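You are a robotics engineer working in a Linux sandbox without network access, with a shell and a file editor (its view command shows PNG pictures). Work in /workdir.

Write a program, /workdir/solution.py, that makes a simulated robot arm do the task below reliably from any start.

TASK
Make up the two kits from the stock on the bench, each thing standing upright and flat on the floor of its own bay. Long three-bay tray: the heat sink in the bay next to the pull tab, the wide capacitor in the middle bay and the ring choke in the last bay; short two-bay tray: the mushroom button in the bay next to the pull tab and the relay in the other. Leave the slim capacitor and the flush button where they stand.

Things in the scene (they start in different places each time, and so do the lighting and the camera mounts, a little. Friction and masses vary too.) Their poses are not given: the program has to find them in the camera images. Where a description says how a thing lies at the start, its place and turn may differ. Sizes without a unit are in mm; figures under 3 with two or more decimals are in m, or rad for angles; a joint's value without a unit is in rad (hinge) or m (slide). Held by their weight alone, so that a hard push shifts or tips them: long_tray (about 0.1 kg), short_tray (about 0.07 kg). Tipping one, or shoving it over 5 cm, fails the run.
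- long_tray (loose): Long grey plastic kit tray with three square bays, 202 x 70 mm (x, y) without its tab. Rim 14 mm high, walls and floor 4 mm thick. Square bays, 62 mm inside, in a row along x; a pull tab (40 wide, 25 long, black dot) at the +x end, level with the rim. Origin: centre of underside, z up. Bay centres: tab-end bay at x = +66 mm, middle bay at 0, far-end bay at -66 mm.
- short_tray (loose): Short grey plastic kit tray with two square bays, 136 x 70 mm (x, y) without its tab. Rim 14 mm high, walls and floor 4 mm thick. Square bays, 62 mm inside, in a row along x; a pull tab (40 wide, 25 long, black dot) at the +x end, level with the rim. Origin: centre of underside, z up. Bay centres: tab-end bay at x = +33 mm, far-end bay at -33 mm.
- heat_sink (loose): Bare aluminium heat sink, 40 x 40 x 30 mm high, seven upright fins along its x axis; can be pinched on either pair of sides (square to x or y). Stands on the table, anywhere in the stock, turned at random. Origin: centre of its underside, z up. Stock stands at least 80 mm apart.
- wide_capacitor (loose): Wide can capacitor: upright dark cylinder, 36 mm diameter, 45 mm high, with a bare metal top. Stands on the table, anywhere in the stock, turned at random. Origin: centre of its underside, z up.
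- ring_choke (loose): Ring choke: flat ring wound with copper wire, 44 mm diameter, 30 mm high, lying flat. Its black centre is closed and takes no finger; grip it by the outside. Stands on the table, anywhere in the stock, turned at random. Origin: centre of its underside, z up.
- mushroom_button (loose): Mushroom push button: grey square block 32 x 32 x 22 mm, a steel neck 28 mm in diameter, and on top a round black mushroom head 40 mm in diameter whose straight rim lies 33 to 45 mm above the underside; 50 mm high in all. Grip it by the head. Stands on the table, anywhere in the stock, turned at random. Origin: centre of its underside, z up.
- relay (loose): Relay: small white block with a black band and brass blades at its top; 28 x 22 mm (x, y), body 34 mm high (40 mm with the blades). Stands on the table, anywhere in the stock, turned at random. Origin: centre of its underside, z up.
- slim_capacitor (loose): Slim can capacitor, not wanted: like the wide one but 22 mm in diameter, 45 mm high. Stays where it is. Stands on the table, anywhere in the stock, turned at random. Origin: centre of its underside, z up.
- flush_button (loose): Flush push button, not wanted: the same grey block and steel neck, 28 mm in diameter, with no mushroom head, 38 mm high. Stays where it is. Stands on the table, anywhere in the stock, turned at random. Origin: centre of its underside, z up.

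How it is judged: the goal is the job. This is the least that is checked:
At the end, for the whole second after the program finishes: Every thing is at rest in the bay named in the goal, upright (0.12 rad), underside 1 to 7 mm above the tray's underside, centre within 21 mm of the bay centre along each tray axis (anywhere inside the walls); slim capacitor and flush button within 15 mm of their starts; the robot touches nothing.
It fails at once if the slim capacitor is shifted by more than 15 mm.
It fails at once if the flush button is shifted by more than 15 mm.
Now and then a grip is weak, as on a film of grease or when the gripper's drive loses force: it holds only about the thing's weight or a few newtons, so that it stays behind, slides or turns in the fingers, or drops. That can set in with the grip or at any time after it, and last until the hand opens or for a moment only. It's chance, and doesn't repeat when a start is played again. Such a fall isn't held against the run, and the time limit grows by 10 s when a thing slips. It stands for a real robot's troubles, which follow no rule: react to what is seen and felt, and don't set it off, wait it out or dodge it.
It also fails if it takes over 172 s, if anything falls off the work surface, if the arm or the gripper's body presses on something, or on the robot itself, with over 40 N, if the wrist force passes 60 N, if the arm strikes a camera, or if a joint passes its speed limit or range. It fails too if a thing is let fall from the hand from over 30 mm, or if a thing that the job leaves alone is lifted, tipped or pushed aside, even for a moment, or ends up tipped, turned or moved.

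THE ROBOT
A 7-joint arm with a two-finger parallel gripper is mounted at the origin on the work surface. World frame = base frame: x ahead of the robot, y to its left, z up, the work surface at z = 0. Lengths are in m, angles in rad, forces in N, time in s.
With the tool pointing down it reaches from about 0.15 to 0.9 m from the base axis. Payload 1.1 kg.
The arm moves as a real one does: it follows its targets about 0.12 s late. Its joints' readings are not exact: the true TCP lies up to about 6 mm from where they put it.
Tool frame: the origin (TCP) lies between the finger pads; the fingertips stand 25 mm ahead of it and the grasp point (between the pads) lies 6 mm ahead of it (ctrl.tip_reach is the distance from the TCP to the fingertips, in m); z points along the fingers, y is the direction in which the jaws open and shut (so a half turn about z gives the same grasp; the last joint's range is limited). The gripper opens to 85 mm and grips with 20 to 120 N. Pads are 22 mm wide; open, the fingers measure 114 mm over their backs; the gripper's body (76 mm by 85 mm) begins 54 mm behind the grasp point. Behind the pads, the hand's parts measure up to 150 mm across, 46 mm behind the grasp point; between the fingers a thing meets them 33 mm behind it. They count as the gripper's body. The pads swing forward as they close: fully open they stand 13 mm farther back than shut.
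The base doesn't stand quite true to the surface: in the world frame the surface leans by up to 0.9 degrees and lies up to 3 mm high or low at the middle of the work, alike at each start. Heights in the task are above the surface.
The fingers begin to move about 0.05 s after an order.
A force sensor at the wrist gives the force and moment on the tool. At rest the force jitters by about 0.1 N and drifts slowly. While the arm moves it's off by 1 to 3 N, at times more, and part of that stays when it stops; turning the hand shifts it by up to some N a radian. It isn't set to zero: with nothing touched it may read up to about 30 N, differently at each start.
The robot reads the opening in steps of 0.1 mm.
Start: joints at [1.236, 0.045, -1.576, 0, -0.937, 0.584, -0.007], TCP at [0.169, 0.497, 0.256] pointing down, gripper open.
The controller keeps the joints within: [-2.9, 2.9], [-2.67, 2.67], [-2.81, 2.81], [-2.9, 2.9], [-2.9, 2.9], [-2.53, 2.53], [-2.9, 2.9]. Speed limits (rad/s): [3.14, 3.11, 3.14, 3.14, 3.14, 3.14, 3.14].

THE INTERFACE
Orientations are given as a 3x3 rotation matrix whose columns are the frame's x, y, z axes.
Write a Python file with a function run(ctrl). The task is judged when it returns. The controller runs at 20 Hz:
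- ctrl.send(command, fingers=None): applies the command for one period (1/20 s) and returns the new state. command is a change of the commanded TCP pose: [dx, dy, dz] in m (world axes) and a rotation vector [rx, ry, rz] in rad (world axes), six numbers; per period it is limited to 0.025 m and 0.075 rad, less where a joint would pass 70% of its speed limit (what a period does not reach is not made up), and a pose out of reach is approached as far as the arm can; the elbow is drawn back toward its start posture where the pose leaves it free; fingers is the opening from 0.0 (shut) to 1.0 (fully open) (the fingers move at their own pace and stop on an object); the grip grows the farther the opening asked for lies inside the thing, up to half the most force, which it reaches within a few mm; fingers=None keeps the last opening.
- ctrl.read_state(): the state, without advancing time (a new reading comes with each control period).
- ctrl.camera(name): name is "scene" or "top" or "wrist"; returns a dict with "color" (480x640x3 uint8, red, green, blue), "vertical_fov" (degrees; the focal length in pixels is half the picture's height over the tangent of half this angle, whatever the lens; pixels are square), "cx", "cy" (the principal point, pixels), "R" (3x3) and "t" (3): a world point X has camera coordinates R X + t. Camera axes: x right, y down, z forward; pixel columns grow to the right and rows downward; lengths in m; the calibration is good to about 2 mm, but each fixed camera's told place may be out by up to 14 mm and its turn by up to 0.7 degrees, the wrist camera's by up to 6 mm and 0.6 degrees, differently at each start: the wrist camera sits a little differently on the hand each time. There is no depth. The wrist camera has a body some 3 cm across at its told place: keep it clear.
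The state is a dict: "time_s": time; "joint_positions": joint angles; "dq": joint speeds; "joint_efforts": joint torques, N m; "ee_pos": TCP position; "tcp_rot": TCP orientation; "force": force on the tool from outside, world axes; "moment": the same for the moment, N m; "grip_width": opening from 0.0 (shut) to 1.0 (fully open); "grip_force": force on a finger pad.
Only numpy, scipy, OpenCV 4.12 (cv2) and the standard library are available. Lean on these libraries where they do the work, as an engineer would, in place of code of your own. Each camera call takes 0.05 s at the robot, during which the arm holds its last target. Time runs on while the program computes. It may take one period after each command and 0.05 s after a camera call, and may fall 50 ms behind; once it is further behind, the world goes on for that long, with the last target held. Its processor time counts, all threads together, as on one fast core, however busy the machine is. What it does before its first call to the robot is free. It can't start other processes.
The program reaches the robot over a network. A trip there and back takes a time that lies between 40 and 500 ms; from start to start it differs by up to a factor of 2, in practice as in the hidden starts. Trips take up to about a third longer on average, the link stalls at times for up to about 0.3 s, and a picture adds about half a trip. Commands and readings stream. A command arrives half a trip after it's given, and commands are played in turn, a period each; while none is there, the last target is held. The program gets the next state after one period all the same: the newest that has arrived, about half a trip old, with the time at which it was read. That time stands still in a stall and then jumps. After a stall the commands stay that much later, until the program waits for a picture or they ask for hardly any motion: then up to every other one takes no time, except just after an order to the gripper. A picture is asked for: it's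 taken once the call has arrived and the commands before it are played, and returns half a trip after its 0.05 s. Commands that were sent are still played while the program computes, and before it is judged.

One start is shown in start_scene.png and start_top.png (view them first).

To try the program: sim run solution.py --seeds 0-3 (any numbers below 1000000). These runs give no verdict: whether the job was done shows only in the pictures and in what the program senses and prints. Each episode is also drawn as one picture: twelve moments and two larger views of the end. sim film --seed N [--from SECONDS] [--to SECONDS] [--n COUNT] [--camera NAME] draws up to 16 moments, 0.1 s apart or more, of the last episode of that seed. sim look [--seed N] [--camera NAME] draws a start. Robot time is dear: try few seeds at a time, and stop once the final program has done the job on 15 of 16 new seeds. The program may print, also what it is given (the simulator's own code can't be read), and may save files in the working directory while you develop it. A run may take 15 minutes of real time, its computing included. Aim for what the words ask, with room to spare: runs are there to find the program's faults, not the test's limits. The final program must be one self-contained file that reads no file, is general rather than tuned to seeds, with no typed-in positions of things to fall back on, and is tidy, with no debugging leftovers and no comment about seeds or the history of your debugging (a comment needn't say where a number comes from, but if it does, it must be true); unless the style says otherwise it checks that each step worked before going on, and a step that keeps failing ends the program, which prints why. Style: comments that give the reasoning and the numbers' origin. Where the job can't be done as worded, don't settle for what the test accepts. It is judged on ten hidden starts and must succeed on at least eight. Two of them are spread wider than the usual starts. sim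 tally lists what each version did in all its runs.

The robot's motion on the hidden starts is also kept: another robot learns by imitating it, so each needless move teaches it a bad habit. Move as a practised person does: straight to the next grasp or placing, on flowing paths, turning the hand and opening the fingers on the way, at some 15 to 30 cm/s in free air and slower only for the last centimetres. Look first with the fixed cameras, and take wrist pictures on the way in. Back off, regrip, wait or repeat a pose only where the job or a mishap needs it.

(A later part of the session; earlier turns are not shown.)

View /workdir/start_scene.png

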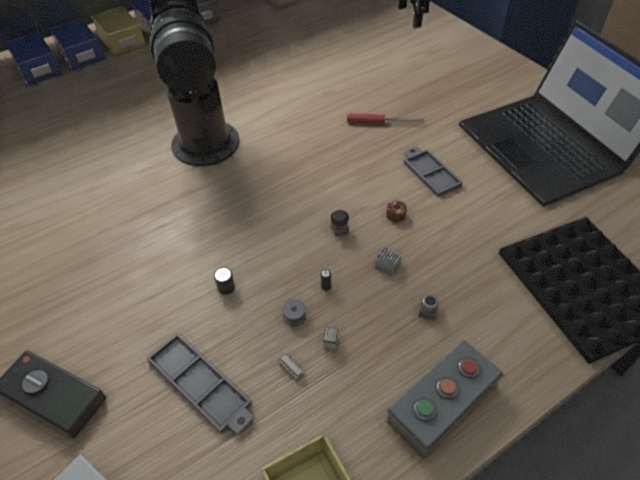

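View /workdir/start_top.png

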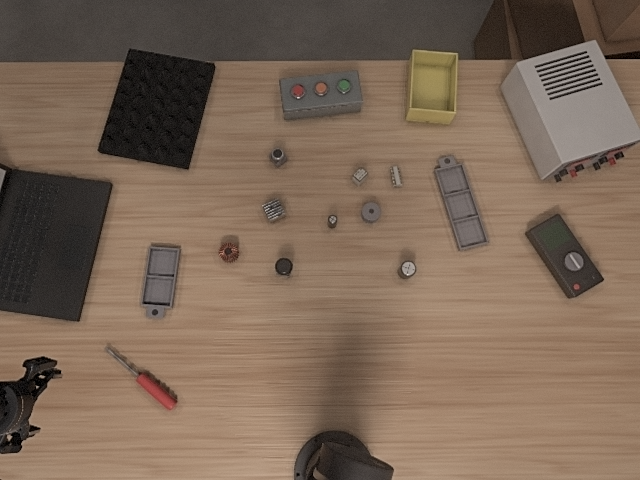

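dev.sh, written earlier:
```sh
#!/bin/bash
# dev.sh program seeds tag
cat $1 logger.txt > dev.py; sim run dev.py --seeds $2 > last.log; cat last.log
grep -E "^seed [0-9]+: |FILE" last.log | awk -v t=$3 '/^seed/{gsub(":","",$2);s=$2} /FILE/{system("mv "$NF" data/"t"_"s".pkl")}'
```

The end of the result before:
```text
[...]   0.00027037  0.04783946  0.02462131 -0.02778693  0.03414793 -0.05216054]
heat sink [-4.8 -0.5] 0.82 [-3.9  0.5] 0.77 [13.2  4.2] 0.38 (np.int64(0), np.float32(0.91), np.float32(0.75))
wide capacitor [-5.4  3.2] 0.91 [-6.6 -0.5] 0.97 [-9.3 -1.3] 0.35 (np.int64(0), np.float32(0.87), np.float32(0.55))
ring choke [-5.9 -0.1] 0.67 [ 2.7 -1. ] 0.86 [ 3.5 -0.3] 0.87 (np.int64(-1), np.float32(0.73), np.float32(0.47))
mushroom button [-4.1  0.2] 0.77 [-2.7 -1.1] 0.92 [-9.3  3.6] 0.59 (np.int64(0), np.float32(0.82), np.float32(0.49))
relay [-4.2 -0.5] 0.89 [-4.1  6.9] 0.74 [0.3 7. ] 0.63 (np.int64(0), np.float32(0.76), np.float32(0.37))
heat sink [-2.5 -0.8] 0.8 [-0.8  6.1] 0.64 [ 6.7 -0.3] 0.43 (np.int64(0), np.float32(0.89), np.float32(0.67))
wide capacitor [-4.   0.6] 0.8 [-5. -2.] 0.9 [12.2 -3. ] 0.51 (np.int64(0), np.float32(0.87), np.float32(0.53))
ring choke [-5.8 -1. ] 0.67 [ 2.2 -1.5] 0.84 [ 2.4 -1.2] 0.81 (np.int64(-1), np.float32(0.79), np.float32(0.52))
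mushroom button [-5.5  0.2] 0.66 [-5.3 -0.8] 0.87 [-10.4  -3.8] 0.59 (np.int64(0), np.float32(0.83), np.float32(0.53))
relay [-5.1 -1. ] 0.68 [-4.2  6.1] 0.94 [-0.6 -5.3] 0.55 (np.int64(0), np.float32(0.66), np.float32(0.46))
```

```bash
cd /workdir; python3 - <<'E'
s=open('src/b_things.py').read()
s=s.replace("0.0019 - 0.0109 * xy[0] + 0.0019 * xy[1]","0.0019 - 0.0107 * xy[0] + 0.0022 * xy[1]").replace("all within 0.2 mm","all within 0.1 mm")
open('src/b_things.py','w').write(s)
s=open('src/e_arm.py').read()
s=s.replace("SPEED, ACCELERATION = 0.28, 0.7","SPEED, ACCELERATION = 0.26, 0.6")
s=s.replace("NEAR, NEAR_SPEED = 0.015, 0.06  # the last stretch to a grip or a placing is slow","NEAR, NEAR_SPEED = 0.012, 0.06  # the stretch next to a grip or a placing is slow")
s=s.replace("""    if gentle:
        v[s > arc[-1] - NEAR] = v[s > arc[-1] - NEAR].clip(0, NEAR_SPEED)
""","""    near = (gentle[0] & (s < NEAR)) | (gentle[1] & (s > arc[-1] - NEAR))
    v[near] = v[near].clip(0, NEAR_SPEED)
""").replace('''with these rounded off."""''','''with these rounded off.

    gentle says whether the path's start and its end are to be slow.
    """''')
i=s.index("    def move(");j=s.index("    def hold(")
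s=s[:i]+'''    def move(self, corners, opening=None, gentle=(False, False), stop=None):
        """Follow a path; returns False if stop() cut it short.

        The fingers go to their new opening on the way, once the hand is up and clear.
        """
        poses = trajectory([self.pose, *corners], gentle)
        clear = max(pose[2] for pose in [self.pose, *poses]) - 0.015
        for i, pose in enumerate(poses):
            self.step(pose, opening if pose[2] > clear else None)
            if stop and stop():
                if poses[i + 1:]:  # Brake over three periods.
                    ahead = poses[i + 1] - pose
                    for share in (0.75, 0.5, 0.25):
                        self.step(self.pose + share * ahead)
                return False
        return True

'''+s[j:]
open('src/e_arm.py','w').write(s)
E
cat > src/f_task.py <<'E'

# ---------------------------------------------------------------------- task

PLAY = 0.016  # the jaws open this much wider than the thing: 8 mm a side
SQUEEZE = 0.008  # asking for this much less than the thing's width gives the full 60 N
FIRM = 45  # N; a sound grip reads about 60
LOOK_HEIGHT = 0.070  # of the fingertips over the bench: 16 mm above a thing in a tray
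MAX_TWIST = 2.2  # of the hand against the arm's heading; the last joint ends at 2.9
TRIES = 5


class Mishap(Exception):
    """The thing in work is not where it should be, but the job can go on."""

    def __init__(self, what, xy):
        super().__init__(what)
        self.xy = np.array(xy[:2])


def width_across(thing, yaw):
    """The thing's width between the jaws of a hand turned to yaw."""
    kind = thing.kind
    return kind.size[1] if abs(np.cos(yaw - thing.yaw)) > 0.7 else kind.size[0]


def hand_yaws(xy, yaw, spacing):
    """Yaws at whole spacings from the given one that the wrist can take at xy."""
    heading = np.arctan2(xy[1], xy[0])
    yaws = heading + wrap(yaw - heading + np.arange(0, 2 * np.pi - 1e-6, spacing))
    return yaws[np.abs(yaws - heading) < MAX_TWIST]


def distance_to_leg(point, a, b):
    u = np.clip((point - a) @ (b - a) / max((b - a) @ (b - a), 1e-9), 0, 1)
    return np.linalg.norm(a + u * (b - a) - point)


def picture_shift(before, after, face, radius):
    """How far a thing's top has moved up in the picture (pixels), and how well it matches.

    The camera rides on the hand, so a firmly held thing does not move at all.
    Edges are compared since the shading changes from place to place.
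    """
    rim = before.project(np.c_[circle(radius)[:, :2], np.zeros(40)] + face)
    (c0, r0), (c1, r1) = rim.min(axis=0).astype(int) + [6, -4], rim.max(axis=0).astype(int) + [-6, 4]

    def edges(view):
        light = blur(np.log(view.rgb.mean(axis=2, dtype=np.float32) + 10), 1)
        return np.pad(np.tanh(np.hypot(*np.gradient(light)) / 0.05), ((0, 60), (0, 0)))

    fit = cv2.matchTemplate(edges(after)[r0 - 45:r1 + 15, c0 - 8:c1 + 8], edges(before)[r0:r1, c0:c1],
                            cv2.TM_CCOEFF_NORMED).max(axis=1)
    return 45 - fit.argmax(), fit.max()


class Job:
    def __init__(self, ctrl):
        overhead = View(ctrl.camera("top"))
        self.things, self.trays = find_stock(overhead), find_trays(overhead)
        self.arm = Arm(ctrl)
        self.arm.calibrate()
        self.survey_error = None  # of the overhead camera; known after the first wrist picture

    # ------------------------------------------------------------- planning

    def goal(self, thing):
        tray, index = KITS[thing.name]
        return self.trays[tray], self.trays[tray].bay(index)

    def others(self, thing):
        return [other for other in self.things.values() if other is not thing]

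    def order(self):
        """The order with the least travel."""
        def travel(things):
            stops = [self.arm.pose[:2]] + [xy for t in things for xy in (t.xy, self.goal(t)[1])]
            return np.linalg.norm(np.diff(stops, axis=0), axis=1).sum()
        return list(min(permutations(self.things[name] for name in KITS), key=travel))

    def crowding(self, thing, xy, yaw, opening, on_bench):
        """A cost for open fingers at xy coming within 15 mm of anything else."""
        obstacles = [(*other.xy, other.kind.radius) for other in self.others(thing)]
        if on_bench:  # Only there do the fingertips reach below the trays' rims.
            for tray in self.trays.values():
                obstacles += [(*p, 0) for p in placed(tray_outline(tray.bays), tray.yaw)[0] + tray.xy]
        obstacles = np.array(obstacles)
        # The fingers' links, which tall neighbours reach, are 36 mm wide and stand 5 mm proud.
        outside = np.abs((obstacles[:, :2] - xy) @ turn(yaw)[:2, :2]) - [0.018, opening / 2 + FINGER + 0.005]
        gap = (np.linalg.norm(outside.clip(0), axis=1) - obstacles[:, 2]).min()
        return max(0.015 - gap, 0) / 0.003

    def choose_yaws(self, thing):
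        """Yaws for gripping and placing: room for the fingers first, then little turning."""
        tray, bay = self.goal(thing)
        opening = thing.kind.size[0] + PLAY
        grips = (hand_yaws(thing.xy, thing.yaw, np.pi / 2) if thing.kind.period
                 else hand_yaws(thing.xy, tray.yaw, np.pi / 12))
        places = hand_yaws(bay, tray.yaw, np.pi / 2)
        cost = (np.array([self.crowding(thing, thing.xy, y, width_across(thing, y) + PLAY, not thing.base)
                          + abs(y - self.arm.pose[3]) for y in grips])[:, None]
                # Jaws across the tray open away from the other bays.
                + [self.crowding(thing, bay, y, opening, False) + abs(np.sin(y - tray.yaw)) for y in places]
                + 1.1 * np.abs(grips[:, None] - places))
        i, j = np.unravel_index(cost.argmin(), cost.shape)
        return grips[i], places[j]

    # ---------------------------------------------------------------- steps

    def go_over(self, xy, yaw, opening, height=LOOK_HEIGHT):
        """Take the empty hand up out of the stock and across to look at xy."""
        arm = self.arm
        goal = np.r_[xy, bench(xy) + height + tip_reach(opening), yaw, 0]
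        low = arm.pose[2] < goal[2] - 0.01
        rise = np.r_[arm.pose[:2], goal[2] + 0.01, arm.pose[3:]]
        arm.move([rise, goal] if low else [goal], opening, gentle=(low, False))

    def measure(self, thing, view, reach):
        """Set the thing's pose from a wrist picture."""
        kind = thing.kind
        yaws = np.arange(0, kind.period, 0.1) if kind.period else [0.0]
        match = search(view, kind.outline, thing.face, reach, yaws, kind.copper)
        match = refine(view, kind.outline, match, kind.copper, z_spread=1e-4)
        print(f'   {self.arm.state["time_s"]:.1f} measure', thing.name, ((match.centre[:2] - thing.xy) * 1e3).round(1), round(match.score, 2), round(wrap(match.yaw - thing.yaw, np.pi / 2), 2)) #DBG
        if match.score < 0.5:
            raise Mishap("it is not to be seen standing there", thing.xy)
        if self.survey_error is None:
            self.survey_error = match.centre[:2] - thing.xy
            for item in [*self.things.values(), *self.trays.values()]:
                item.xy = item.xy + self.survey_error
        thing.xy, thing.yaw = match.centre[:2], match.yaw

    def pick(self, thing):
        """Grip the thing where it stands; returns the yaw at which to place it."""
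        arm = self.arm
        # The overhead camera may be 30 mm out, which takes a higher first look to put right.
        first = self.survey_error is None
        yaw, _ = self.choose_yaws(thing)
        self.go_over(thing.xy, yaw, width_across(thing, yaw) + PLAY, LOOK_HEIGHT + 0.025 * first)
        self.measure(thing, arm.look(), 0.035 if first else 0.02)
        yaw, place_yaw = self.choose_yaws(thing)
        width = width_across(thing, yaw)
        pose = np.r_[thing.xy, bench(thing.xy) + thing.base + thing.kind.grip + tip_reach(width), yaw, 0]
        above = np.r_[pose[:2], arm.pose[2] - 0.01, pose[3:]]
        force = arm.state["force"][2]
        if not arm.move([above, pose], width + PLAY, (False, True), lambda: arm.state["force"][2] > force + 10):
            raise Mishap("the fingers met something on the way down", thing.xy)
        return self.grip(thing, width), place_yaw

    def grip(self, thing, width):
        """Close on the thing and check the hold; returns the picture of it in the hand."""
        arm = self.arm
        for attempt in range(2):
            if attempt:
                print(f"{thing.name}: weak grip ({arm.state['grip_force']:.0f} N), gripping afresh")
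                arm.hold(0.25, width + PLAY)
            arm.hold(0.3, width - SQUEEZE)
            view = arm.look()
            print(f'   {arm.state["time_s"]:.1f} grip', round(arm.opening * 1e3, 1), round(arm.state["grip_force"], 1)) #DBG
            if not -0.005 < arm.opening - width < 0.003:
                raise Mishap(f"the jaws stopped at {arm.opening * 1e3:.0f} mm", thing.xy)
            if arm.state["grip_force"] > FIRM:
                break
        self.width = width
        return view

    def empty(self):
        """Whether the jaws have closed right through where the thing was."""
        return self.arm.opening < self.width - SQUEEZE + 0.002 and self.arm.state["grip_force"] < 2

    def carry(self, thing, corners, gentle, force_limit=15):
        """Move with the thing; returns False if it met something."""
        arm, force = self.arm, self.arm.state["force"][2]
        arrived = arm.move(corners, None, gentle,
                           lambda: self.empty() or arm.state["force"][2] > force + force_limit)
        if self.empty():
            raise Mishap("it slipped from the fingers", arm.state["ee_pos"])
        return arrived

    def feel_down(self, lowest):
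        """Lower until the thing rests.  At 10 mm/s the link's delay adds only a few mm."""
        arm = self.arm
        arm.hold(0.4)
        force = arm.state["force"][2]
        while arm.pose[2] > lowest and arm.state["force"][2] < force + 2 and not self.empty():
            arm.step(arm.pose - [0, 0, 0.01 * PERIOD, 0, 0])

    def place(self, thing, gripped, yaw):
        arm, kind = self.arm, thing.kind
        tray, bay = self.goal(thing)
        hang = gripped.tcp[2] - bench(thing.xy) - thing.base  # of the underside below the TCP

        def pose(xy, underside):
            return np.r_[xy, bench(xy) + underside + hang, yaw, 0]

        # Lift only as high as the things along the way need.
        tops = [other.base + other.kind.height for other in self.others(thing)
                if distance_to_leg(other.xy, thing.xy, bay) < other.kind.radius + 0.06]
        look, height = 0.042, max(tops + [0.022]) + 0.02
        rise = np.r_[arm.pose[:2], pose(thing.xy, height)[2], arm.pose[3:]]
        if not self.carry(thing, [rise, pose(bay, height), pose(bay, look)], (True, False)):
            raise Failure(f"the {thing.name} ran into something while it was carried")
        view = arm.look()
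        if self.empty():
            raise Mishap("it slipped from the fingers", arm.state["ee_pos"])
        shift, fit = picture_shift(gripped, view, thing.face, kind.size[0] / 2)
        self.measure_tray(tray, view, thing, hang)
        print(f'   shift {shift} {fit:.2f} F {arm.state["grip_force"]:.1f}') #DBG
        bay = self.goal(thing)[1]
        above = np.r_[bay, arm.pose[2] - 0.005, yaw, 0]
        # The arm settles nearly 1 mm above its target, so this just touches the floor.
        rest = pose(bay, FLOOR - 0.001)
        if abs(shift) <= 2:
            self.carry(thing, [above, rest], (False, True))
        else:
            print(f"{thing.name}: it has moved in the fingers, feeling for the floor")
            slide = max(shift, 0) * 0.0007
            self.carry(thing, [above, pose(bay, min(FLOOR + slide + 0.006, look - 0.006))], (False, True))
            self.feel_down(rest[2] - 0.004)
        arm.hold(0.05)
        arm.hold(0.2, self.width + PLAY)
        released = arm.look()
        face = view.tcp + (thing.face - gripped.tcp) @ gripped.tool @ view.tool.T
        shift, fit = picture_shift(view, released, face, kind.size[0] / 2)
        print(f'   {arm.state["time_s"]:.1f} released shift {shift} {fit:.2f}') #DBG
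        thing.xy, thing.yaw, thing.base = bay, thing.yaw + yaw - np.arctan2(gripped.tool[1, 0], gripped.tool[0, 0]), FLOOR
        if fit < 0.35 or abs(shift) > 8:
            raise Mishap("it did not stay as it was set down", bay)

    def measure_tray(self, tray, view, held, hang):
        """Set the tray's pose from a wrist picture taken with a thing in the hand."""
        ring = circle(held.kind.radius + 0.002, count=12)[:, :2]
        for thing in self.things.values():
            foot = view.tcp - [0, 0, hang] if thing is held else thing.face - [0, 0, thing.kind.face]
            if thing is held or thing.base:
                view.block(np.vstack([np.c_[ring, np.full(12, z)] for z in (0, thing.kind.height)]) + foot)
        outline = tray_outline(tray.bays)
        match = search(view, outline, np.r_[tray.xy, bench(tray.xy) + RIM], 0.025,
                       tray.yaw + np.linspace(-0.06, 0.06, 5))
        match = refine(view, outline, match, z_spread=0.001)
        print(f'   {self.arm.state["time_s"]:.1f} tray', ((match.centre - np.r_[tray.xy, bench(tray.xy) + RIM]) * 1e3).round(1), round(match.yaw - tray.yaw, 3), round(match.score, 2)) #DBG
        if match.score < 0.3:
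            raise Failure(f"the {tray.name} is not where it was")
        tray.xy, tray.yaw = match.centre[:2], match.yaw

    def recover(self, thing, xy):
        arm = self.arm
        arm.hold(0.2, self.width + PLAY)
        self.go_over(xy, arm.pose[3], MAX_OPENING, 0.12)
        view = arm.look()
        thing.xy, thing.base = xy, 0
        try:
            self.measure(thing, view, 0.08)
        except Mishap:
            self.arm.ctrl.camera("top"); self.arm.ctrl.camera("scene")
            raise Failure("lost")

    def run(self):
        for thing in self.order():
            for _ in range(TRIES):
                try:
                    self.place(thing, *self.pick(thing))
                    break
                except Mishap as mishap:
                    print(f"{thing.name}: {mishap}", self.arm.state["time_s"])
                    self.recover(thing, mishap.xy)
            else:
                raise Failure(f"the {thing.name} could not be placed in {TRIES} tries")
        self.go_over(self.arm.pose[:2], self.arm.pose[3], self.arm.opening)


def run(ctrl):
    try:
        Job(ctrl).run()
        print("Both kits are made up.")
    except Failure as failure:
        print(f"Stopped: {failure}.")
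E
sed -i 's/^from dataclasses import dataclass/from dataclasses import dataclass\nfrom itertools import permutations/' src/a_head.py
python3 build.py; ./dev.sh solution.py 2-7 a | grep -v FILE
```

```text
seed 2: ran (45.65 s, 0.15 s of it while the program computed)
  peaks (forces smoothed over 0.04 s; joint_speed as a share of its limit): {'wrist_N': 25.39, 'joint_speed': 0.31}
  printed:
       4.0 measure mushroom button [-14.8  -1.7] 0.76 0.0
       5.6 grip 37.3 57.7
       8.8 tray [ 0.8  3.4 -0.9] -0.006 0.62
       shift 1 0.71 F 60.1
       10.1 released shift 0 0.78
       12.2 measure heat sink [ 2.5 -2.7] 0.86 0.01
       13.6 grip 38.5 64.4
       16.9 tray [ 2.2 -7.1 -1.5] -0.006 0.65
       shift 0 0.81 F 61.2
       18.2 released shift 0 0.75
       20.9 measure relay [ 5.8 -2.8] 0.86 0.03
       22.4 grip 26.5 63.2
       25.3 tray [ 0.2  0.7 -0.8] -0.006 0.65
       shift 0 0.65 F 61.7
       26.6 released shift -1 0.46
       29.0 measure wide capacitor [1.  0.5] 0.93 0.0
       30.4 grip 34.2 61.2
       33.5 tray [-0.6 -0.4 -0.5] -0.0 0.67
       shift 0 0.78 F 59.7
       34.8 released shift -1 0.76
       37.6 measure ring choke [-0.2 -0. ] 0.74 -0.0
       39.0 grip 41.7 62.0
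       42.0 tray [ 1.1 -0.8 -0.7] -0.002 0.62
       shift 0 0.65 F 60.8
       43.3 released shift -1 0.64
    Both kits are made up.
seed 3: ran (38.55 s, 0.1 s of it while the program computed)
  peaks (forces smoothed over 0.04 s; joint_speed as a share of its limit): {'wrist_N': 23.87, 'joint_speed': 0.43}
  printed:
       4.5 measure heat sink [-0.8  5.6] 0.73 0.02
       6.0 grip 38.4 65.6
       8.2 tray [-3.7 -0.  -0.2] -0.012 0.62
       shift 0 0.69 F 63.7
       9.5 released shift -2 0.59
       11.2 measure mushroom button [-3.3  0.9] 0.9 0.0
       12.6 grip 37.3 60.3
       15.1 tray [-6.7  4.3 -0.3] -0.012 0.62
       shift 0 0.70 F 60.1
       16.4 released shift -2 0.72
       18.1 measure relay [-6.7  1.7] 0.96 -0.05
       19.5 grip 26.5 62.9
       21.4 tray [ 1.   0.2 -0.2] 0.005 0.64
       shift 0 0.62 F 60.9
       22.6 released shift -2 0.60
       24.1 measure wide capacitor [-3.1  3.2] 0.9 0.0
       25.4 grip 34.2 61.1
       28.0 tray [-0.3 -0.5 -0.4] -0.004 0.65
       shift 0 0.84 F 59.7
       29.2 released shift -1 0.79
       30.8 measure ring choke [1.8 1.7] 0.76 -0.0
       33.0 grip 41.7 61.6
       35.1 tray [ 0.1 -0.7 -0.5] 0.0 0.66
       shift 0 0.73 F 60.7
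       36.3 released shift -1 0.72
    Both kits are made up.
seed 4: ran (39.68 s, 0.09 s of it while the program computed)
  peaks (forces smoothed over 0.04 s; joint_speed as a share of its limit): {'wrist_N': 25.74, 'joint_speed': 0.28}
  printed:
       4.2 measure heat sink [ 7.2 -8.4] 0.82 0.01
       5.8 grip 38.5 64.5
       8.0 tray [-3.2  2.2  0. ] 0.0 0.61
       shift 0 0.91 F 61.6
       9.4 released shift -1 0.95
       11.0 measure wide capacitor [-1.1  3.1] 0.87 -0.0
       12.4 grip 34.2 61.3
       14.2 tray [-0.9 -0.8  0.8] -0.002 0.62
       shift 0 0.90 F 59.7
       15.5 released shift -2 0.89
       17.3 measure relay [-2.7  1.5] 0.94 0.04
       18.7 grip 20.6 62.4
       21.3 tray [ 3.  -0.5  0.1] -0.005 0.57
       shift 0 0.69 F 60.3
       22.6 released shift 0 0.84
       24.7 measure mushroom button [0.  0.6] 0.7 -0.0
       26.0 grip 38.9 8.2
    mushroom button: weak grip (8 N), gripping afresh
       27.0 grip 37.5 59.1
       28.9 tray [-0.9 -0.3 -0.9] -0.002 0.61
       shift 0 0.95 F 60.1
       30.2 released shift -2 0.84
       32.0 measure ring choke [ 3.2 -0.9] 0.73 -0.0
       33.4 grip 41.7 60.9
       36.1 tray [ 0.8 -0.6 -0.8] 0.001 0.6
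       shift 0 0.82 F 60.7
       37.4 released shift -2 0.83
    Both kits are made up.
seed 5: ran (43.19 s, 0.11 s of it while the program computed)
  peaks (forces smoothed over 0.04 s; joint_speed as a share of its limit): {'wrist_N': 24.77, 'joint_speed': 0.36}
  printed:
       3.9 measure wide capacitor [-0.7  0.8] 0.9 0.0
       5.5 grip 34.3 59.9
       8.3 tray [ 2.3 -2.  -0.8] -0.003 0.61
       shift 1 0.92 F 59.7
       9.6 released shift 0 0.84
       11.9 measure relay [ 0.1 -0.9] 0.98 0.04
       14.6 grip 26.5 63.3
       17.2 tray [-0.  -0.5  1. ] -0.004 0.62
       shift 0 0.93 F 61.2
       18.5 released shift -2 0.59
       20.4 measure mushroom button [ 2.1 -1.8] 0.83 0.0
       21.8 grip 37.3 58.3
       23.8 tray [-0.7 -1.1 -0.6] -0.0 0.62
       shift 0 0.80 F 60.1
       25.1 released shift -2 0.67
       26.9 measure ring choke [2.6 1. ] 0.76 0.0
       28.3 grip 41.7 62.3
       31.5 tray [ 0.5 -1.2 -1.3] -0.005 0.61
       shift 0 0.76 F 60.8
       32.8 released shift -1 0.75
       35.4 measure heat sink [6.3 0.4] 0.85 0.03
       36.8 grip 38.4 65.6
       39.6 tray [ 0.3  0.6 -1.4] 0.005 0.7
       shift 0 0.72 F 63.5
       40.9 released shift -1 0.83
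    Both kits are made up.
seed 6: ran (42.51 s, 0.09 s of it while the program computed)
  peaks (forces smoothed over 0.04 s; joint_speed as a share of its limit): {'wrist_N': 27.18, 'joint_speed': 0.19}
  printed:
       3.9 measure ring choke [-2.2 -0.2] 0.68 0.0
       5.5 grip 41.7 60.6
       8.4 tray [-1.8  1.6 -0.8] -0.014 0.62
       shift 0 0.83 F 60.8
       9.8 released shift -1 0.80
       11.4 measure wide capacitor [1.1 2.8] 0.83 0.0
       12.9 grip 34.2 61.1
       14.7 tray [ 0.1  0.4 -1.3] -0.001 0.62
       shift 0 0.82 F 59.7
       16.0 released shift -2 0.88
       18.0 measure mushroom button [ 4.3 -0.8] 0.86 0.0
       19.4 grip 37.3 60.5
       23.1 tray [ 4.8 -2.9 -0.7] -0.012 0.61
       shift 0 0.87 F 60.1
       24.4 released shift -1 0.84
       26.8 measure relay [ 7.7 -1.3] 0.88 -0.01
       28.3 grip 26.5 63.3
       30.7 tray [ 0.5  0.9 -0.2] 0.002 0.68
       shift 0 0.68 F 61.9
       32.0 released shift -1 0.77
       33.9 measure heat sink [ 3.7 -0.7] 0.89 0.03
       35.4 grip 38.4 65.4
       38.9 tray [ 0.5  0.4 -0.9] -0.001 0.69
       shift 0 0.95 F 63.2
       40.2 released shift -1 0.90
    Both kits are made up.
seed 7: ran (38.77 s, 0.08 s of it while the program computed)
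  peaks (forces smoothed over 0.04 s; joint_speed as a share of its limit): {'wrist_N': 28.42, 'joint_speed': 0.45}
  printed:
       2.9 measure ring choke [ 0.1 -0.9] 0.71 0.0
       4.4 grip 41.8 59.7
       7.8 tray [-12.    1.   -0.7] -0.014 0.62
       shift 1 0.80 F 60.8
       9.0 released shift -1 0.82
       11.5 measure heat sink [-0.7 -1.2] 0.86 -0.04
       12.9 grip 38.4 65.6
       15.1 tray [ 3.9  0.6 -0.6] 0.003 0.66
       shift 0 0.71 F 63.1
       16.3 released shift -1 0.85
       18.7 measure mushroom button [-3.6  0.1] 0.85 -0.0
       20.0 grip 37.3 57.6
       21.9 tray [-3.9 -2.8 -0.7] -0.014 0.59
       shift 0 0.75 F 60.1
       23.2 released shift -1 0.75
       25.1 measure relay [-4.7 -2.9] 0.97 -0.0
       26.4 grip 26.5 63.3
       28.4 tray [ 1.6  0.7 -0.3] -0.002 0.62
       shift 0 0.71 F 61.6
       29.6 released shift -1 0.79
       31.7 measure wide capacitor [-4.  -0.4] 0.95 -0.0
       33.0 grip 34.3 60.2
       35.3 tray [-0.1  0.1 -1.6] -0.003 0.64
       shift 0 0.81 F 59.7
       36.5 released shift -1 0.83
    Both kits are made up.
seed 2 drawn, picture: /workdir/pics/film_28_2.png
seed 3 drawn, picture: /workdir/pics/film_28_3.png
seed 4 drawn, picture: /workdir/pics/film_28_4.png
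seed 5 drawn, picture: /workdir/pics/film_28_5.png
seed 6 drawn, picture: /workdir/pics/film_28_6.png
seed 7 drawn, picture: /workdir/pics/film_28_7.png
6 run
```

View /workdir/pics/film_28_7.png

```bash
cd /workdir; python3 trace.py a_4 24.6 30.6 2; python3 trace.py a_5 11.8 14.7 3; cat > weak.py <<'E'
from common import *; import sys,glob
for fn in sorted(glob.glob(f'data/{sys.argv[1]}_*.pkl')):
    ev=pickle.load(open(fn,'rb'));S=[e[-1] for e in ev if e[0]!='cam'];on=False;lo=[]
    f=None
    for e in ev:
        if e[0]=='cam':continue
        s=e[-1]
        if e[0]=='send' and e[2] is not None:
            if f is not None and e[2]>f+.01: on=False
            f=e[2]
        if e[0]=='read' and s['grip_force']>45: on=True
        if on and s['grip_force']<50: lo.append((round(s['time_s'],2),round(s['grip_force']),round(s['grip_width']*85,1)))
    print(fn,lo[:25])
E
python3 weak.py a; python3 weak.py e1
```

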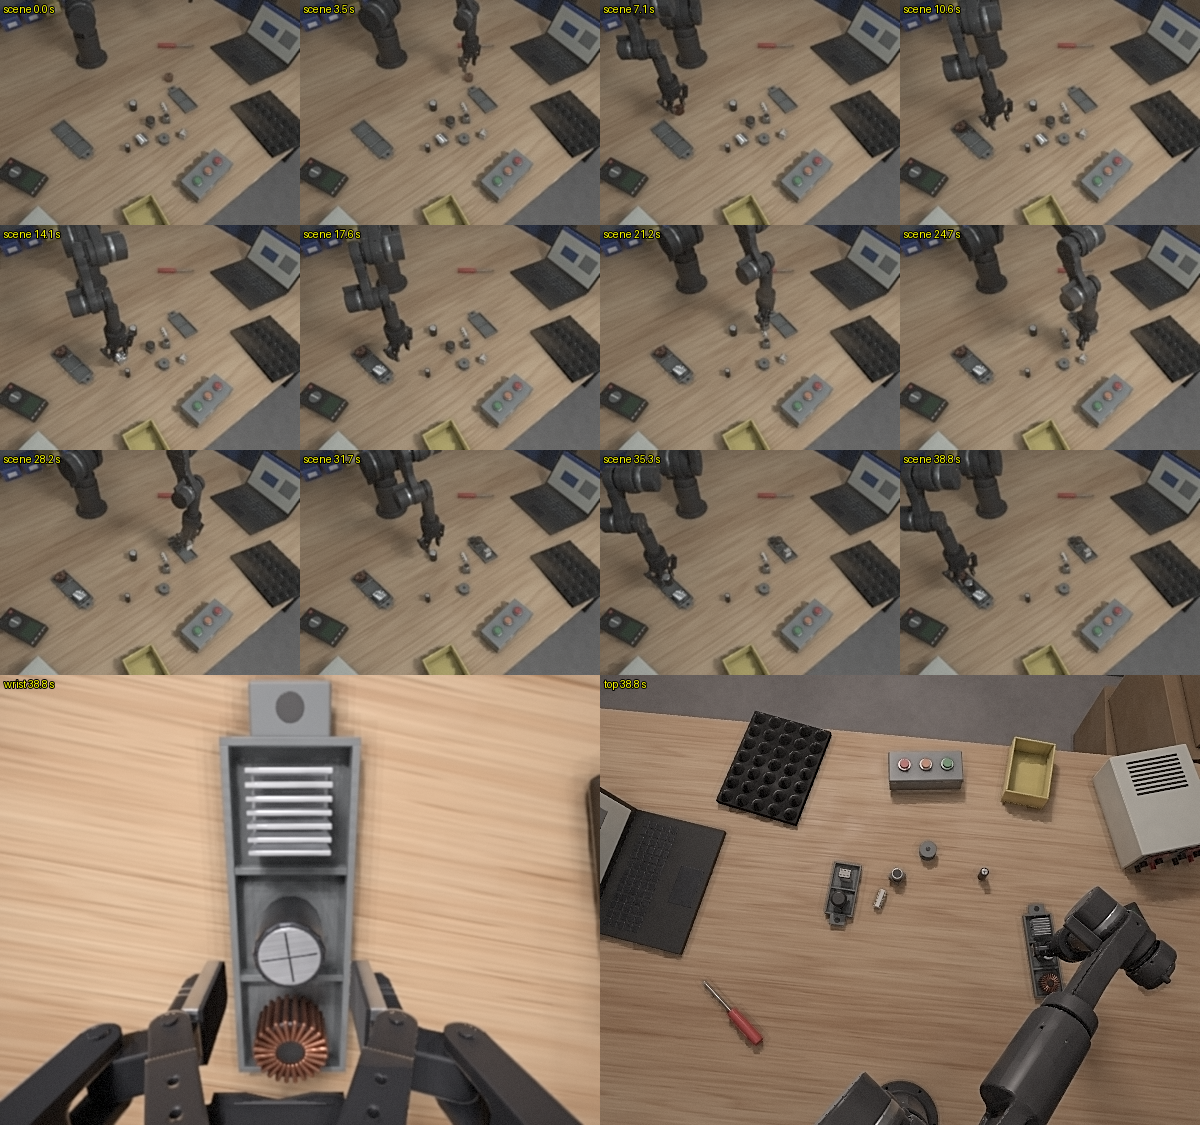

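```text
24.69 [ 437.7 -125.3   87.6] [ 439.  -125.4   89.4] [-7.8  1.1 -2.5] w 56.0 F 0.0 
24.74 [ 437.7 -125.2   86.8] [ 438.8 -125.4   89.2] [-7.8  0.9 -2.4] w 56.0 F 0.0 56.0
24.84 [ 437.7 -124.9   80.9] [ 438.6 -125.3   89. ] [-7.7  0.8 -2.4] w 56.0 F 0.0 56.0
24.94 [ 437.7 -124.7   69.3] [ 438.3 -125.3   88.7] [-7.8  0.7 -2.5] w 56.0 F 0.0 
25.04 [ 437.7 -124.6   60.2] [ 438.1 -125.2   88.5] [-7.8  0.7 -2.4] w 56.0 F 0.0 
25.14 [ 437.7 -124.6   54.2] [ 437.6 -125.    86.8] [-8.   1.1 -1.7] w 56.0 F 0.0 
25.24 [ 437.7 -124.6   49.1] [ 438.4 -124.9   79.1] [-7.7  1.1 -1.8] w 56.0 F 0.0 
25.34 [ 437.7 -124.6   48.3] [ 437.5 -124.4   67.2] [-7.6  0.9 -3.4] w 56.0 F 0.0 32.0
25.44 [ 437.7 -124.6   48.3] [ 436.7 -124.1   58.5] [-8.1  1.1 -3. ] w 56.0 F 0.0 32.0
25.54 [ 437.7 -124.6   48.3] [ 437.3 -124.2   53. ] [-7.7  0.4 -2.7] w 56.0 F 0.0 32.0
CAM wrist
26.02 [ 437.7 -124.6   48.3] [ 438.  -124.2   48.8] [-8.   1.  -2.7] w 38.9 F 8.2 
26.07 [ 437.7 -124.6   48.3] [ 438.  -124.2   48.8] [-7.9  1.  -2.6] w 39.3 F 2.2 56.0
26.18 [ 437.7 -124.6   48.3] [ 438.  -124.2   48.8] [-7.9  0.9 -2.5] w 39.3 F 1.4 56.0
26.27 [ 437.7 -124.6   48.3] [ 438.  -124.2   48.8] [-7.9  0.9 -2.5] w 39.3 F 1.4 56.0
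26.38 [ 437.7 -124.6   48.3] [ 438.  -124.2   48.9] [-8.1  1.  -2.3] w 45.1 F 0.0 32.0
26.48 [ 437.7 -124.6   48.3] [ 438.2 -124.3   48.9] [-8.   1.  -2.4] w 55.9 F 0.0 32.0
26.57 [ 437.7 -124.6   48.3] [ 438.3 -124.3   48.9] [-7.8  0.9 -2.4] w 56.0 F 0.0 32.0
CAM wrist
27.01 [ 437.7 -124.6   48.3] [ 438.6 -124.4   49.1] [-10.1   1.5  20.8] w 37.5 F 59.1 
27.11 [ 437.7 -124.6   51.2] [ 438.6 -124.4   49.1] [-10.    1.4  20.9] w 37.5 F 59.0 
27.21 [ 437.8 -124.7   57.2] [ 438.6 -124.4   49.1] [-10.    1.4  20.9] w 37.5 F 59.1 
27.31 [ 438.  -124.9   63.9] [ 438.6 -124.4   49.1] [-10.    1.4  20.9] w 37.5 F 59.0 
27.41 [ 439.3 -126.5   75.7] [ 438.6 -124.4   49.2] [-7.2  0.5  3.4] w 37.3 F 59.3 
27.51 [ 443.8 -131.9   91.7] [ 437.1 -123.9   50.9] [-7.5  0.7 -3.3] w 37.3 F 60.1 
27.61 [ 451.8 -141.7  103.9] [ 435.  -123.3   56.2] [-8.9  0.5 -3.4] w 37.3 F 60.1 
27.71 [ 462.9 -155.1  110.7] [ 436.6 -123.8   66.4] [-8.   0.8 -4. ] w 37.3 F 60.1 
27.81 [ 476.8 -171.9  112.6] [ 440.3 -126.5   81.4] [-8.7  1.7 -2.7] w 37.3 F 60.1 
27.91 [ 493.  -191.5  112.4] [ 448.  -134.2   97.6] [-8.2  1.3 -2.8] w 37.3 F 60.1 
28.01 [ 509.5 -211.4  112.1] [ 458.6 -145.9  110.7] [-8.2  1.1 -2.2] w 37.3 F 60.1 
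28.11 [ 525.6 -231.   111. ] [ 469.4 -160.1  116.5] [-8.3  2.1 -2.7] w 37.3 F 60.1 
28.21 [ 538.4 -246.5  107.2] [ 483.7 -177.7  117.6] [-8.6  1.7 -3.2] w 37.3 F 60.1 
28.31 [ 546.5 -256.3  100.4] [ 499.6 -197.3  117.2] [-7.7  0.  -2.5] w 37.3 F 60.1 
28.41 [ 548.8 -259.1   92.6] [ 516.  -217.1  116.5] [-7.5  1.  -1.9] w 37.3 F 60.1 
28.51 [ 548.8 -259.1   89.6] [ 531.2 -235.4  114.4] [-8.1  0.5 -3.3] w 37.3 F 60.1 
CAM wrist
28.93 [ 548.8 -259.1   89.6] [ 549.2 -258.1   92.7] [-8.   1.  -2.9] w 37.3 F 60.1 
29.03 [ 548.5 -259.2   86.7] [ 549.7 -258.4   92.5] [-8.   1.  -2.8] w 37.3 F 60.1 
29.13 [ 548.1 -259.3   77.8] [ 549.8 -258.7   92.1] [-8.   1.1 -3. ] w 37.3 F 60.1 
29.23 [ 548.  -259.3   66.3] [ 549.8 -258.8   91.7] [-8.1  1.  -3. ] w 37.3 F 60.1 
29.33 [ 547.9 -259.3   59.5] [ 550.1 -259.2   90.7] [-8.   0.7 -2.4] w 37.3 F 60.1 
29.43 [ 547.9 -259.3   53.6] [ 549.9 -259.4   85.6] [-8.   1.2 -2.2] w 37.3 F 60.1 
29.53 [ 547.9 -259.3   50.6] [ 549.1 -259.2   75.3] [-7.9  0.6 -2.6] w 37.3 F 60.1 
29.63 [ 547.9 -259.3   50.6] [ 547.6 -258.6   64.5] [-7.8  1.2 -3.4] w 37.3 F 60.1 56.0
29.73 [ 547.9 -259.3   50.6] [ 547.5 -258.6   57.5] [-7.8  0.6 -3.2] w 37.3 F 60.1 56.0
CAM wrist
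30.22 [ 547.9 -259.3   50.6] [ 548.2 -259.    51.3] [-7.9  0.7 -2.4] w 56.0 F 0.0 
30.27 [ 547.9 -259.3   51.4] [ 548.2 -259.    51.3] [-7.8  0.7 -2.4] w 56.0 F 0.0 
30.37 [ 547.9 -259.3   56.3] [ 548.2 -259.    51.3] [-7.9  0.8 -2.5] w 56.0 F 0.0 
30.47 [ 547.8 -258.9   62.1] [ 548.2 -259.    51.3] [-7.8  0.8 -2.4] w 56.0 F 0.0 
30.57 [ 547.4 -257.1   70.2] [ 548.2 -259.    51.3] [-7.8  0.8 -2.4] w 56.0 F 0.0 
11.93 [595.1 -35.2  89. ] [595.1 -35.2  89.9] [ 1.3 -8.5 -1.7] w 38.0 F 0.0 
12.07 [595.1 -35.2  88.8] [595.2 -35.2  89.9] [ 1.3 -8.5 -1.7] w 38.0 F 0.0 44.0
12.22 [595.1 -35.3  88.2] [595.2 -35.2  89.9] [ 1.4 -8.5 -1.6] w 38.0 F 0.0 44.0
12.38 [595.1 -35.4  87.2] [595.2 -35.2  89.8] [ 1.5 -8.6 -1.5] w 44.0 F 0.0 44.0
12.53 [595.1 -35.5  86. ] [595.2 -35.2  89.7] [ 1.5 -8.7 -1.8] w 44.0 F 0.0 44.0
12.68 [595.1 -35.6  84.9] [595.1 -35.2  89.4] [ 1.7 -8.6 -1.8] w 44.0 F 0.0 44.0
12.82 [595.1 -35.7  83.7] [595.1 -35.2  89.1] [ 1.8 -8.3 -1.6] w 44.0 F 0.0 44.0
12.97 [595.1 -35.8  82.5] [595.  -35.2  88.7] [ 1.3 -8.5 -1.9] w 44.0 F 0.0 44.0
13.12 [595.1 -35.9  81.3] [594.9 -35.2  88.3] [ 1.9 -7.8 -2.1] w 44.0 F 0.0 44.0
13.28 [595.2 -36.   78.6] [594.6 -35.2  87.2] [ 1.9 -8.3 -2. ] w 44.0 F 0.0 44.0
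13.43 [595.2 -36.1  67.8] [594.7 -35.2  86. ] [ 2.5 -8.7 -1.3] w 44.0 F 0.0 
13.57 [595.2 -36.1  49.6] [594.8 -35.2  84.6] [ 1.9 -8.4 -1. ] w 44.0 F 0.0 
13.72 [595.2 -36.1  39.9] [595.4 -35.2  78.7] [ 3.1 -8.7 -1.1] w 44.0 F 0.0 
13.88 [595.2 -36.1  34. ] [595.6 -35.2  63.6] [ 2.4 -9.  -1.4] w 44.0 F 0.0 
14.03 [595.2 -36.1  34. ] [594.9 -35.2  48. ] [ 2.6 -8.5 -2. ] w 44.0 F 0.0 20.0
14.18 [595.2 -36.1  34. ] [595.2 -35.2  38.2] [ 2.4 -8.  -1.8] w 44.0 F 0.0 20.0
CAM wrist
14.62 [595.2 -36.1  34. ] [595.5 -35.2  35.3] [-0.2 -8.3 14.5] w 26.5 F 63.3 
14.68 [595.2 -36.1  34.8] [595.5 -35.2  35.3] [-0.3 -8.4 14.5] w 26.5 F 63.3 
data/a_2.pkl []
data/a_3.pkl []
data/a_4.pkl []
data/a_5.pkl []
data/a_6.pkl []
data/a_7.pkl []
data/e1_0.pkl []
data/e1_1.pkl []
```

```bash
cd /workdir; python3 - <<'E'
s=open('src/f_task.py').read()
s=s.replace('''    def choose_yaws(self, thing):
        """Yaws for gripping and placing: room for the fingers first, then little turning."""''','''    def choose_yaws(self, thing, reluctance=1):
        """Yaws for gripping and placing: room for the fingers first, then little turning.

        reluctance weighs a turn before the grip against one after it.
        """''').replace("+ abs(y - self.arm.pose[3]) for","+ reluctance * abs(y - self.arm.pose[3]) for").replace("yaw, place_yaw = self.choose_yaws(thing)","yaw, place_yaw = self.choose_yaws(thing, reluctance=4)")
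s=s.replace('''    def go_over(self''','''    def free_spot(self, thing):
        """The nearest place and yaw with room to lean the hand 45 degrees either way."""
        obstacles = np.array([(*other.xy, other.kind.radius) for other in self.others(thing)] + [
            (*tray.bay(i), 0.05) for tray in self.trays.values() for i in (-0.4, *range(tray.bays))])
        options = []
        for xy in np.mgrid[0.34:0.66:0.02, -0.3:0.31:0.02].reshape(2, -1).T:
            for yaw in hand_yaws(xy, self.arm.pose[3], np.pi / 6):
                options.append((np.linalg.norm(xy - thing.xy) + 0.1 * abs(yaw - self.arm.pose[3]), xy, yaw))
        for _, xy, yaw in sorted(options, key=lambda option: option[0]):
            axes = turn(yaw)[:2, :2]
            local = (obstacles[:, :2] - xy) @ axes
            # The leaning hand is low within 100 mm, and 150 mm wide; its camera, out to 170 mm.
            hand = np.linalg.norm((np.abs(local) - [0.10, 0.075]).clip(0), axis=1)
            camera = np.linalg.norm((np.abs(local - [0.1, 0]) - [0.07, 0.03]).clip(0), axis=1)
            wrists = [xy + lean * axes[:, 0] for lean in (-0.17, 0.17)]
            if ((np.minimum(hand, camera) - obstacles[:, 2]).min() > 0.01
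                    and all(np.hypot(*w) > 0.27 and w[0] < 0.73 and abs(w[1]) < 0.38 for w in wrists)):
                return xy, yaw
        raise Failure(f"there is no room to stand the {thing.name} up")

    def go_over(self''')
open('src/f_task.py','w').write(s)
E
python3 build.py; cat > lay.txt <<'E'

def lay(self, thing):
    """dev: lay an upright thing on its side at a free spot"""
    arm,k=self.arm,thing.kind
    g,_=self.pick(thing);w=self.width
    xy,yaw=self.free_spot(thing);z=g.tcp[2]-bench(thing.xy)+bench(xy)
    arm.move([arm.pose+[0,0,.07,0,0],np.r_[xy,z+.07,yaw,0],np.r_[xy,z,yaw,0]],gentle=(True,True))
    def at(h,t):
        p=np.r_[xy,bench(xy)+h,yaw,t];p[:3]-=orientation(p)[:,2]*(tip_reach(w)-.012);return p
    b=k.grip+.008;L=k.size[0]+k.size[1]-w;a=max(0,.02-L/2)
    sg=getattr(self,'sg',1);self.sg=-sg
    arm.hold(.2,w+PLAY);p=at(b,sg*np.pi/4);p[:2]+=sg*a*turn(yaw)[:2,0];arm.move([p]);self.grip(thing,w)
    arm.move([at(.06,sg*np.pi/4),at(.06,-sg*np.pi/4),at(L/2+a+.006,-sg*np.pi/4)],gentle=(True,True))
    self.feel_down(arm.pose[2]-.015);arm.hold(.4,w+PLAY)
    print('laid',thing.name,xy,yaw,sg,(arm.state['ee_pos']-at(L/2+a,-sg*np.pi/4)[:3]).round(4),arm.state['joint_positions'].round(2))
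    arm.move([arm.pose+[0,0,.05,0,0],np.r_[xy,.13,yaw,0]],gentle=(True,False))
    thing.xy=xy;return xy,yaw
E
cat > exp3.txt <<'E'

def run(ctrl):
    self=Job(ctrl);arm=self.arm
    for name in KITS:
        th=self.things[name]
        try: xy,yaw=lay(self,th)
        except Failure as e: print(e);break
        arm.hold(.2,.085);arm.look()
        arm.move([np.r_[xy-.08*turn(yaw)[:2,0],.1,yaw,0]]);arm.look()
        arm.move([np.r_[xy-.15*turn(yaw)[:2,0],.1,yaw,0]]);arm.look()
        ctrl.camera('scene')
E
cat solution.py lay.txt exp3.txt > exp3.py; ./dev.sh exp3.py 3 e3; python3 show.py e3_3
```

View /workdir/m_e3_3.png

```text
seed 3: ran (55.91 s, 0.41 s of it while the program computed)
  peaks (forces smoothed over 0.04 s; joint_speed as a share of its limit): {'wrist_N': 22.76, 'joint_speed': 0.67}
  printed:
       4.4 measure heat sink [-0.7  5.5] 0.73 0.02
       5.9 grip 38.4 65.5
       10.5 grip 38.9 64.4
    laid heat sink [0.34 0.04] -1.2968046936370239 1 [0.0011 0.0001 0.0026] [ 0.85  0.19 -2.21 -0.66 -0.9   0.41  2.52]
       21.0 measure wide capacitor [-4.5  1.7] 0.95 0.0
       22.4 grip 34.2 60.9
       25.8 grip 33.6 62.1
    laid wide capacitor [ 0.62 -0.2 ] -1.3790057345587998 -1 [0.001  0.0001 0.0034] [-0.62  0.94 -1.02  0.52 -0.82  0.95  0.71]
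       35.1 measure ring choke [-1.2  2.9] 0.69 0.0
       36.4 grip 43.1 16.0
    ring choke: weak grip (16 N), gripping afresh
       37.3 grip 41.7 61.7
       41.9 grip 42.2 61.7
    laid ring choke [0.44 0.3 ] 0.19179059223609685 1 [ 0.0021 -0.0019 -0.0039] [ 0.95  0.05 -2.41 -1.35 -0.5  -0.01  1.94]
       53.1 measure mushroom button [-3.3  1.7] 0.87 -0.0
       54.4 grip 37.7 60.0
    there is no room to stand the mushroom button up
    FILE data/run_1799223089951763.pkl
seed 3 drawn, picture: /workdir/pics/film_29_3.png
1 run
```

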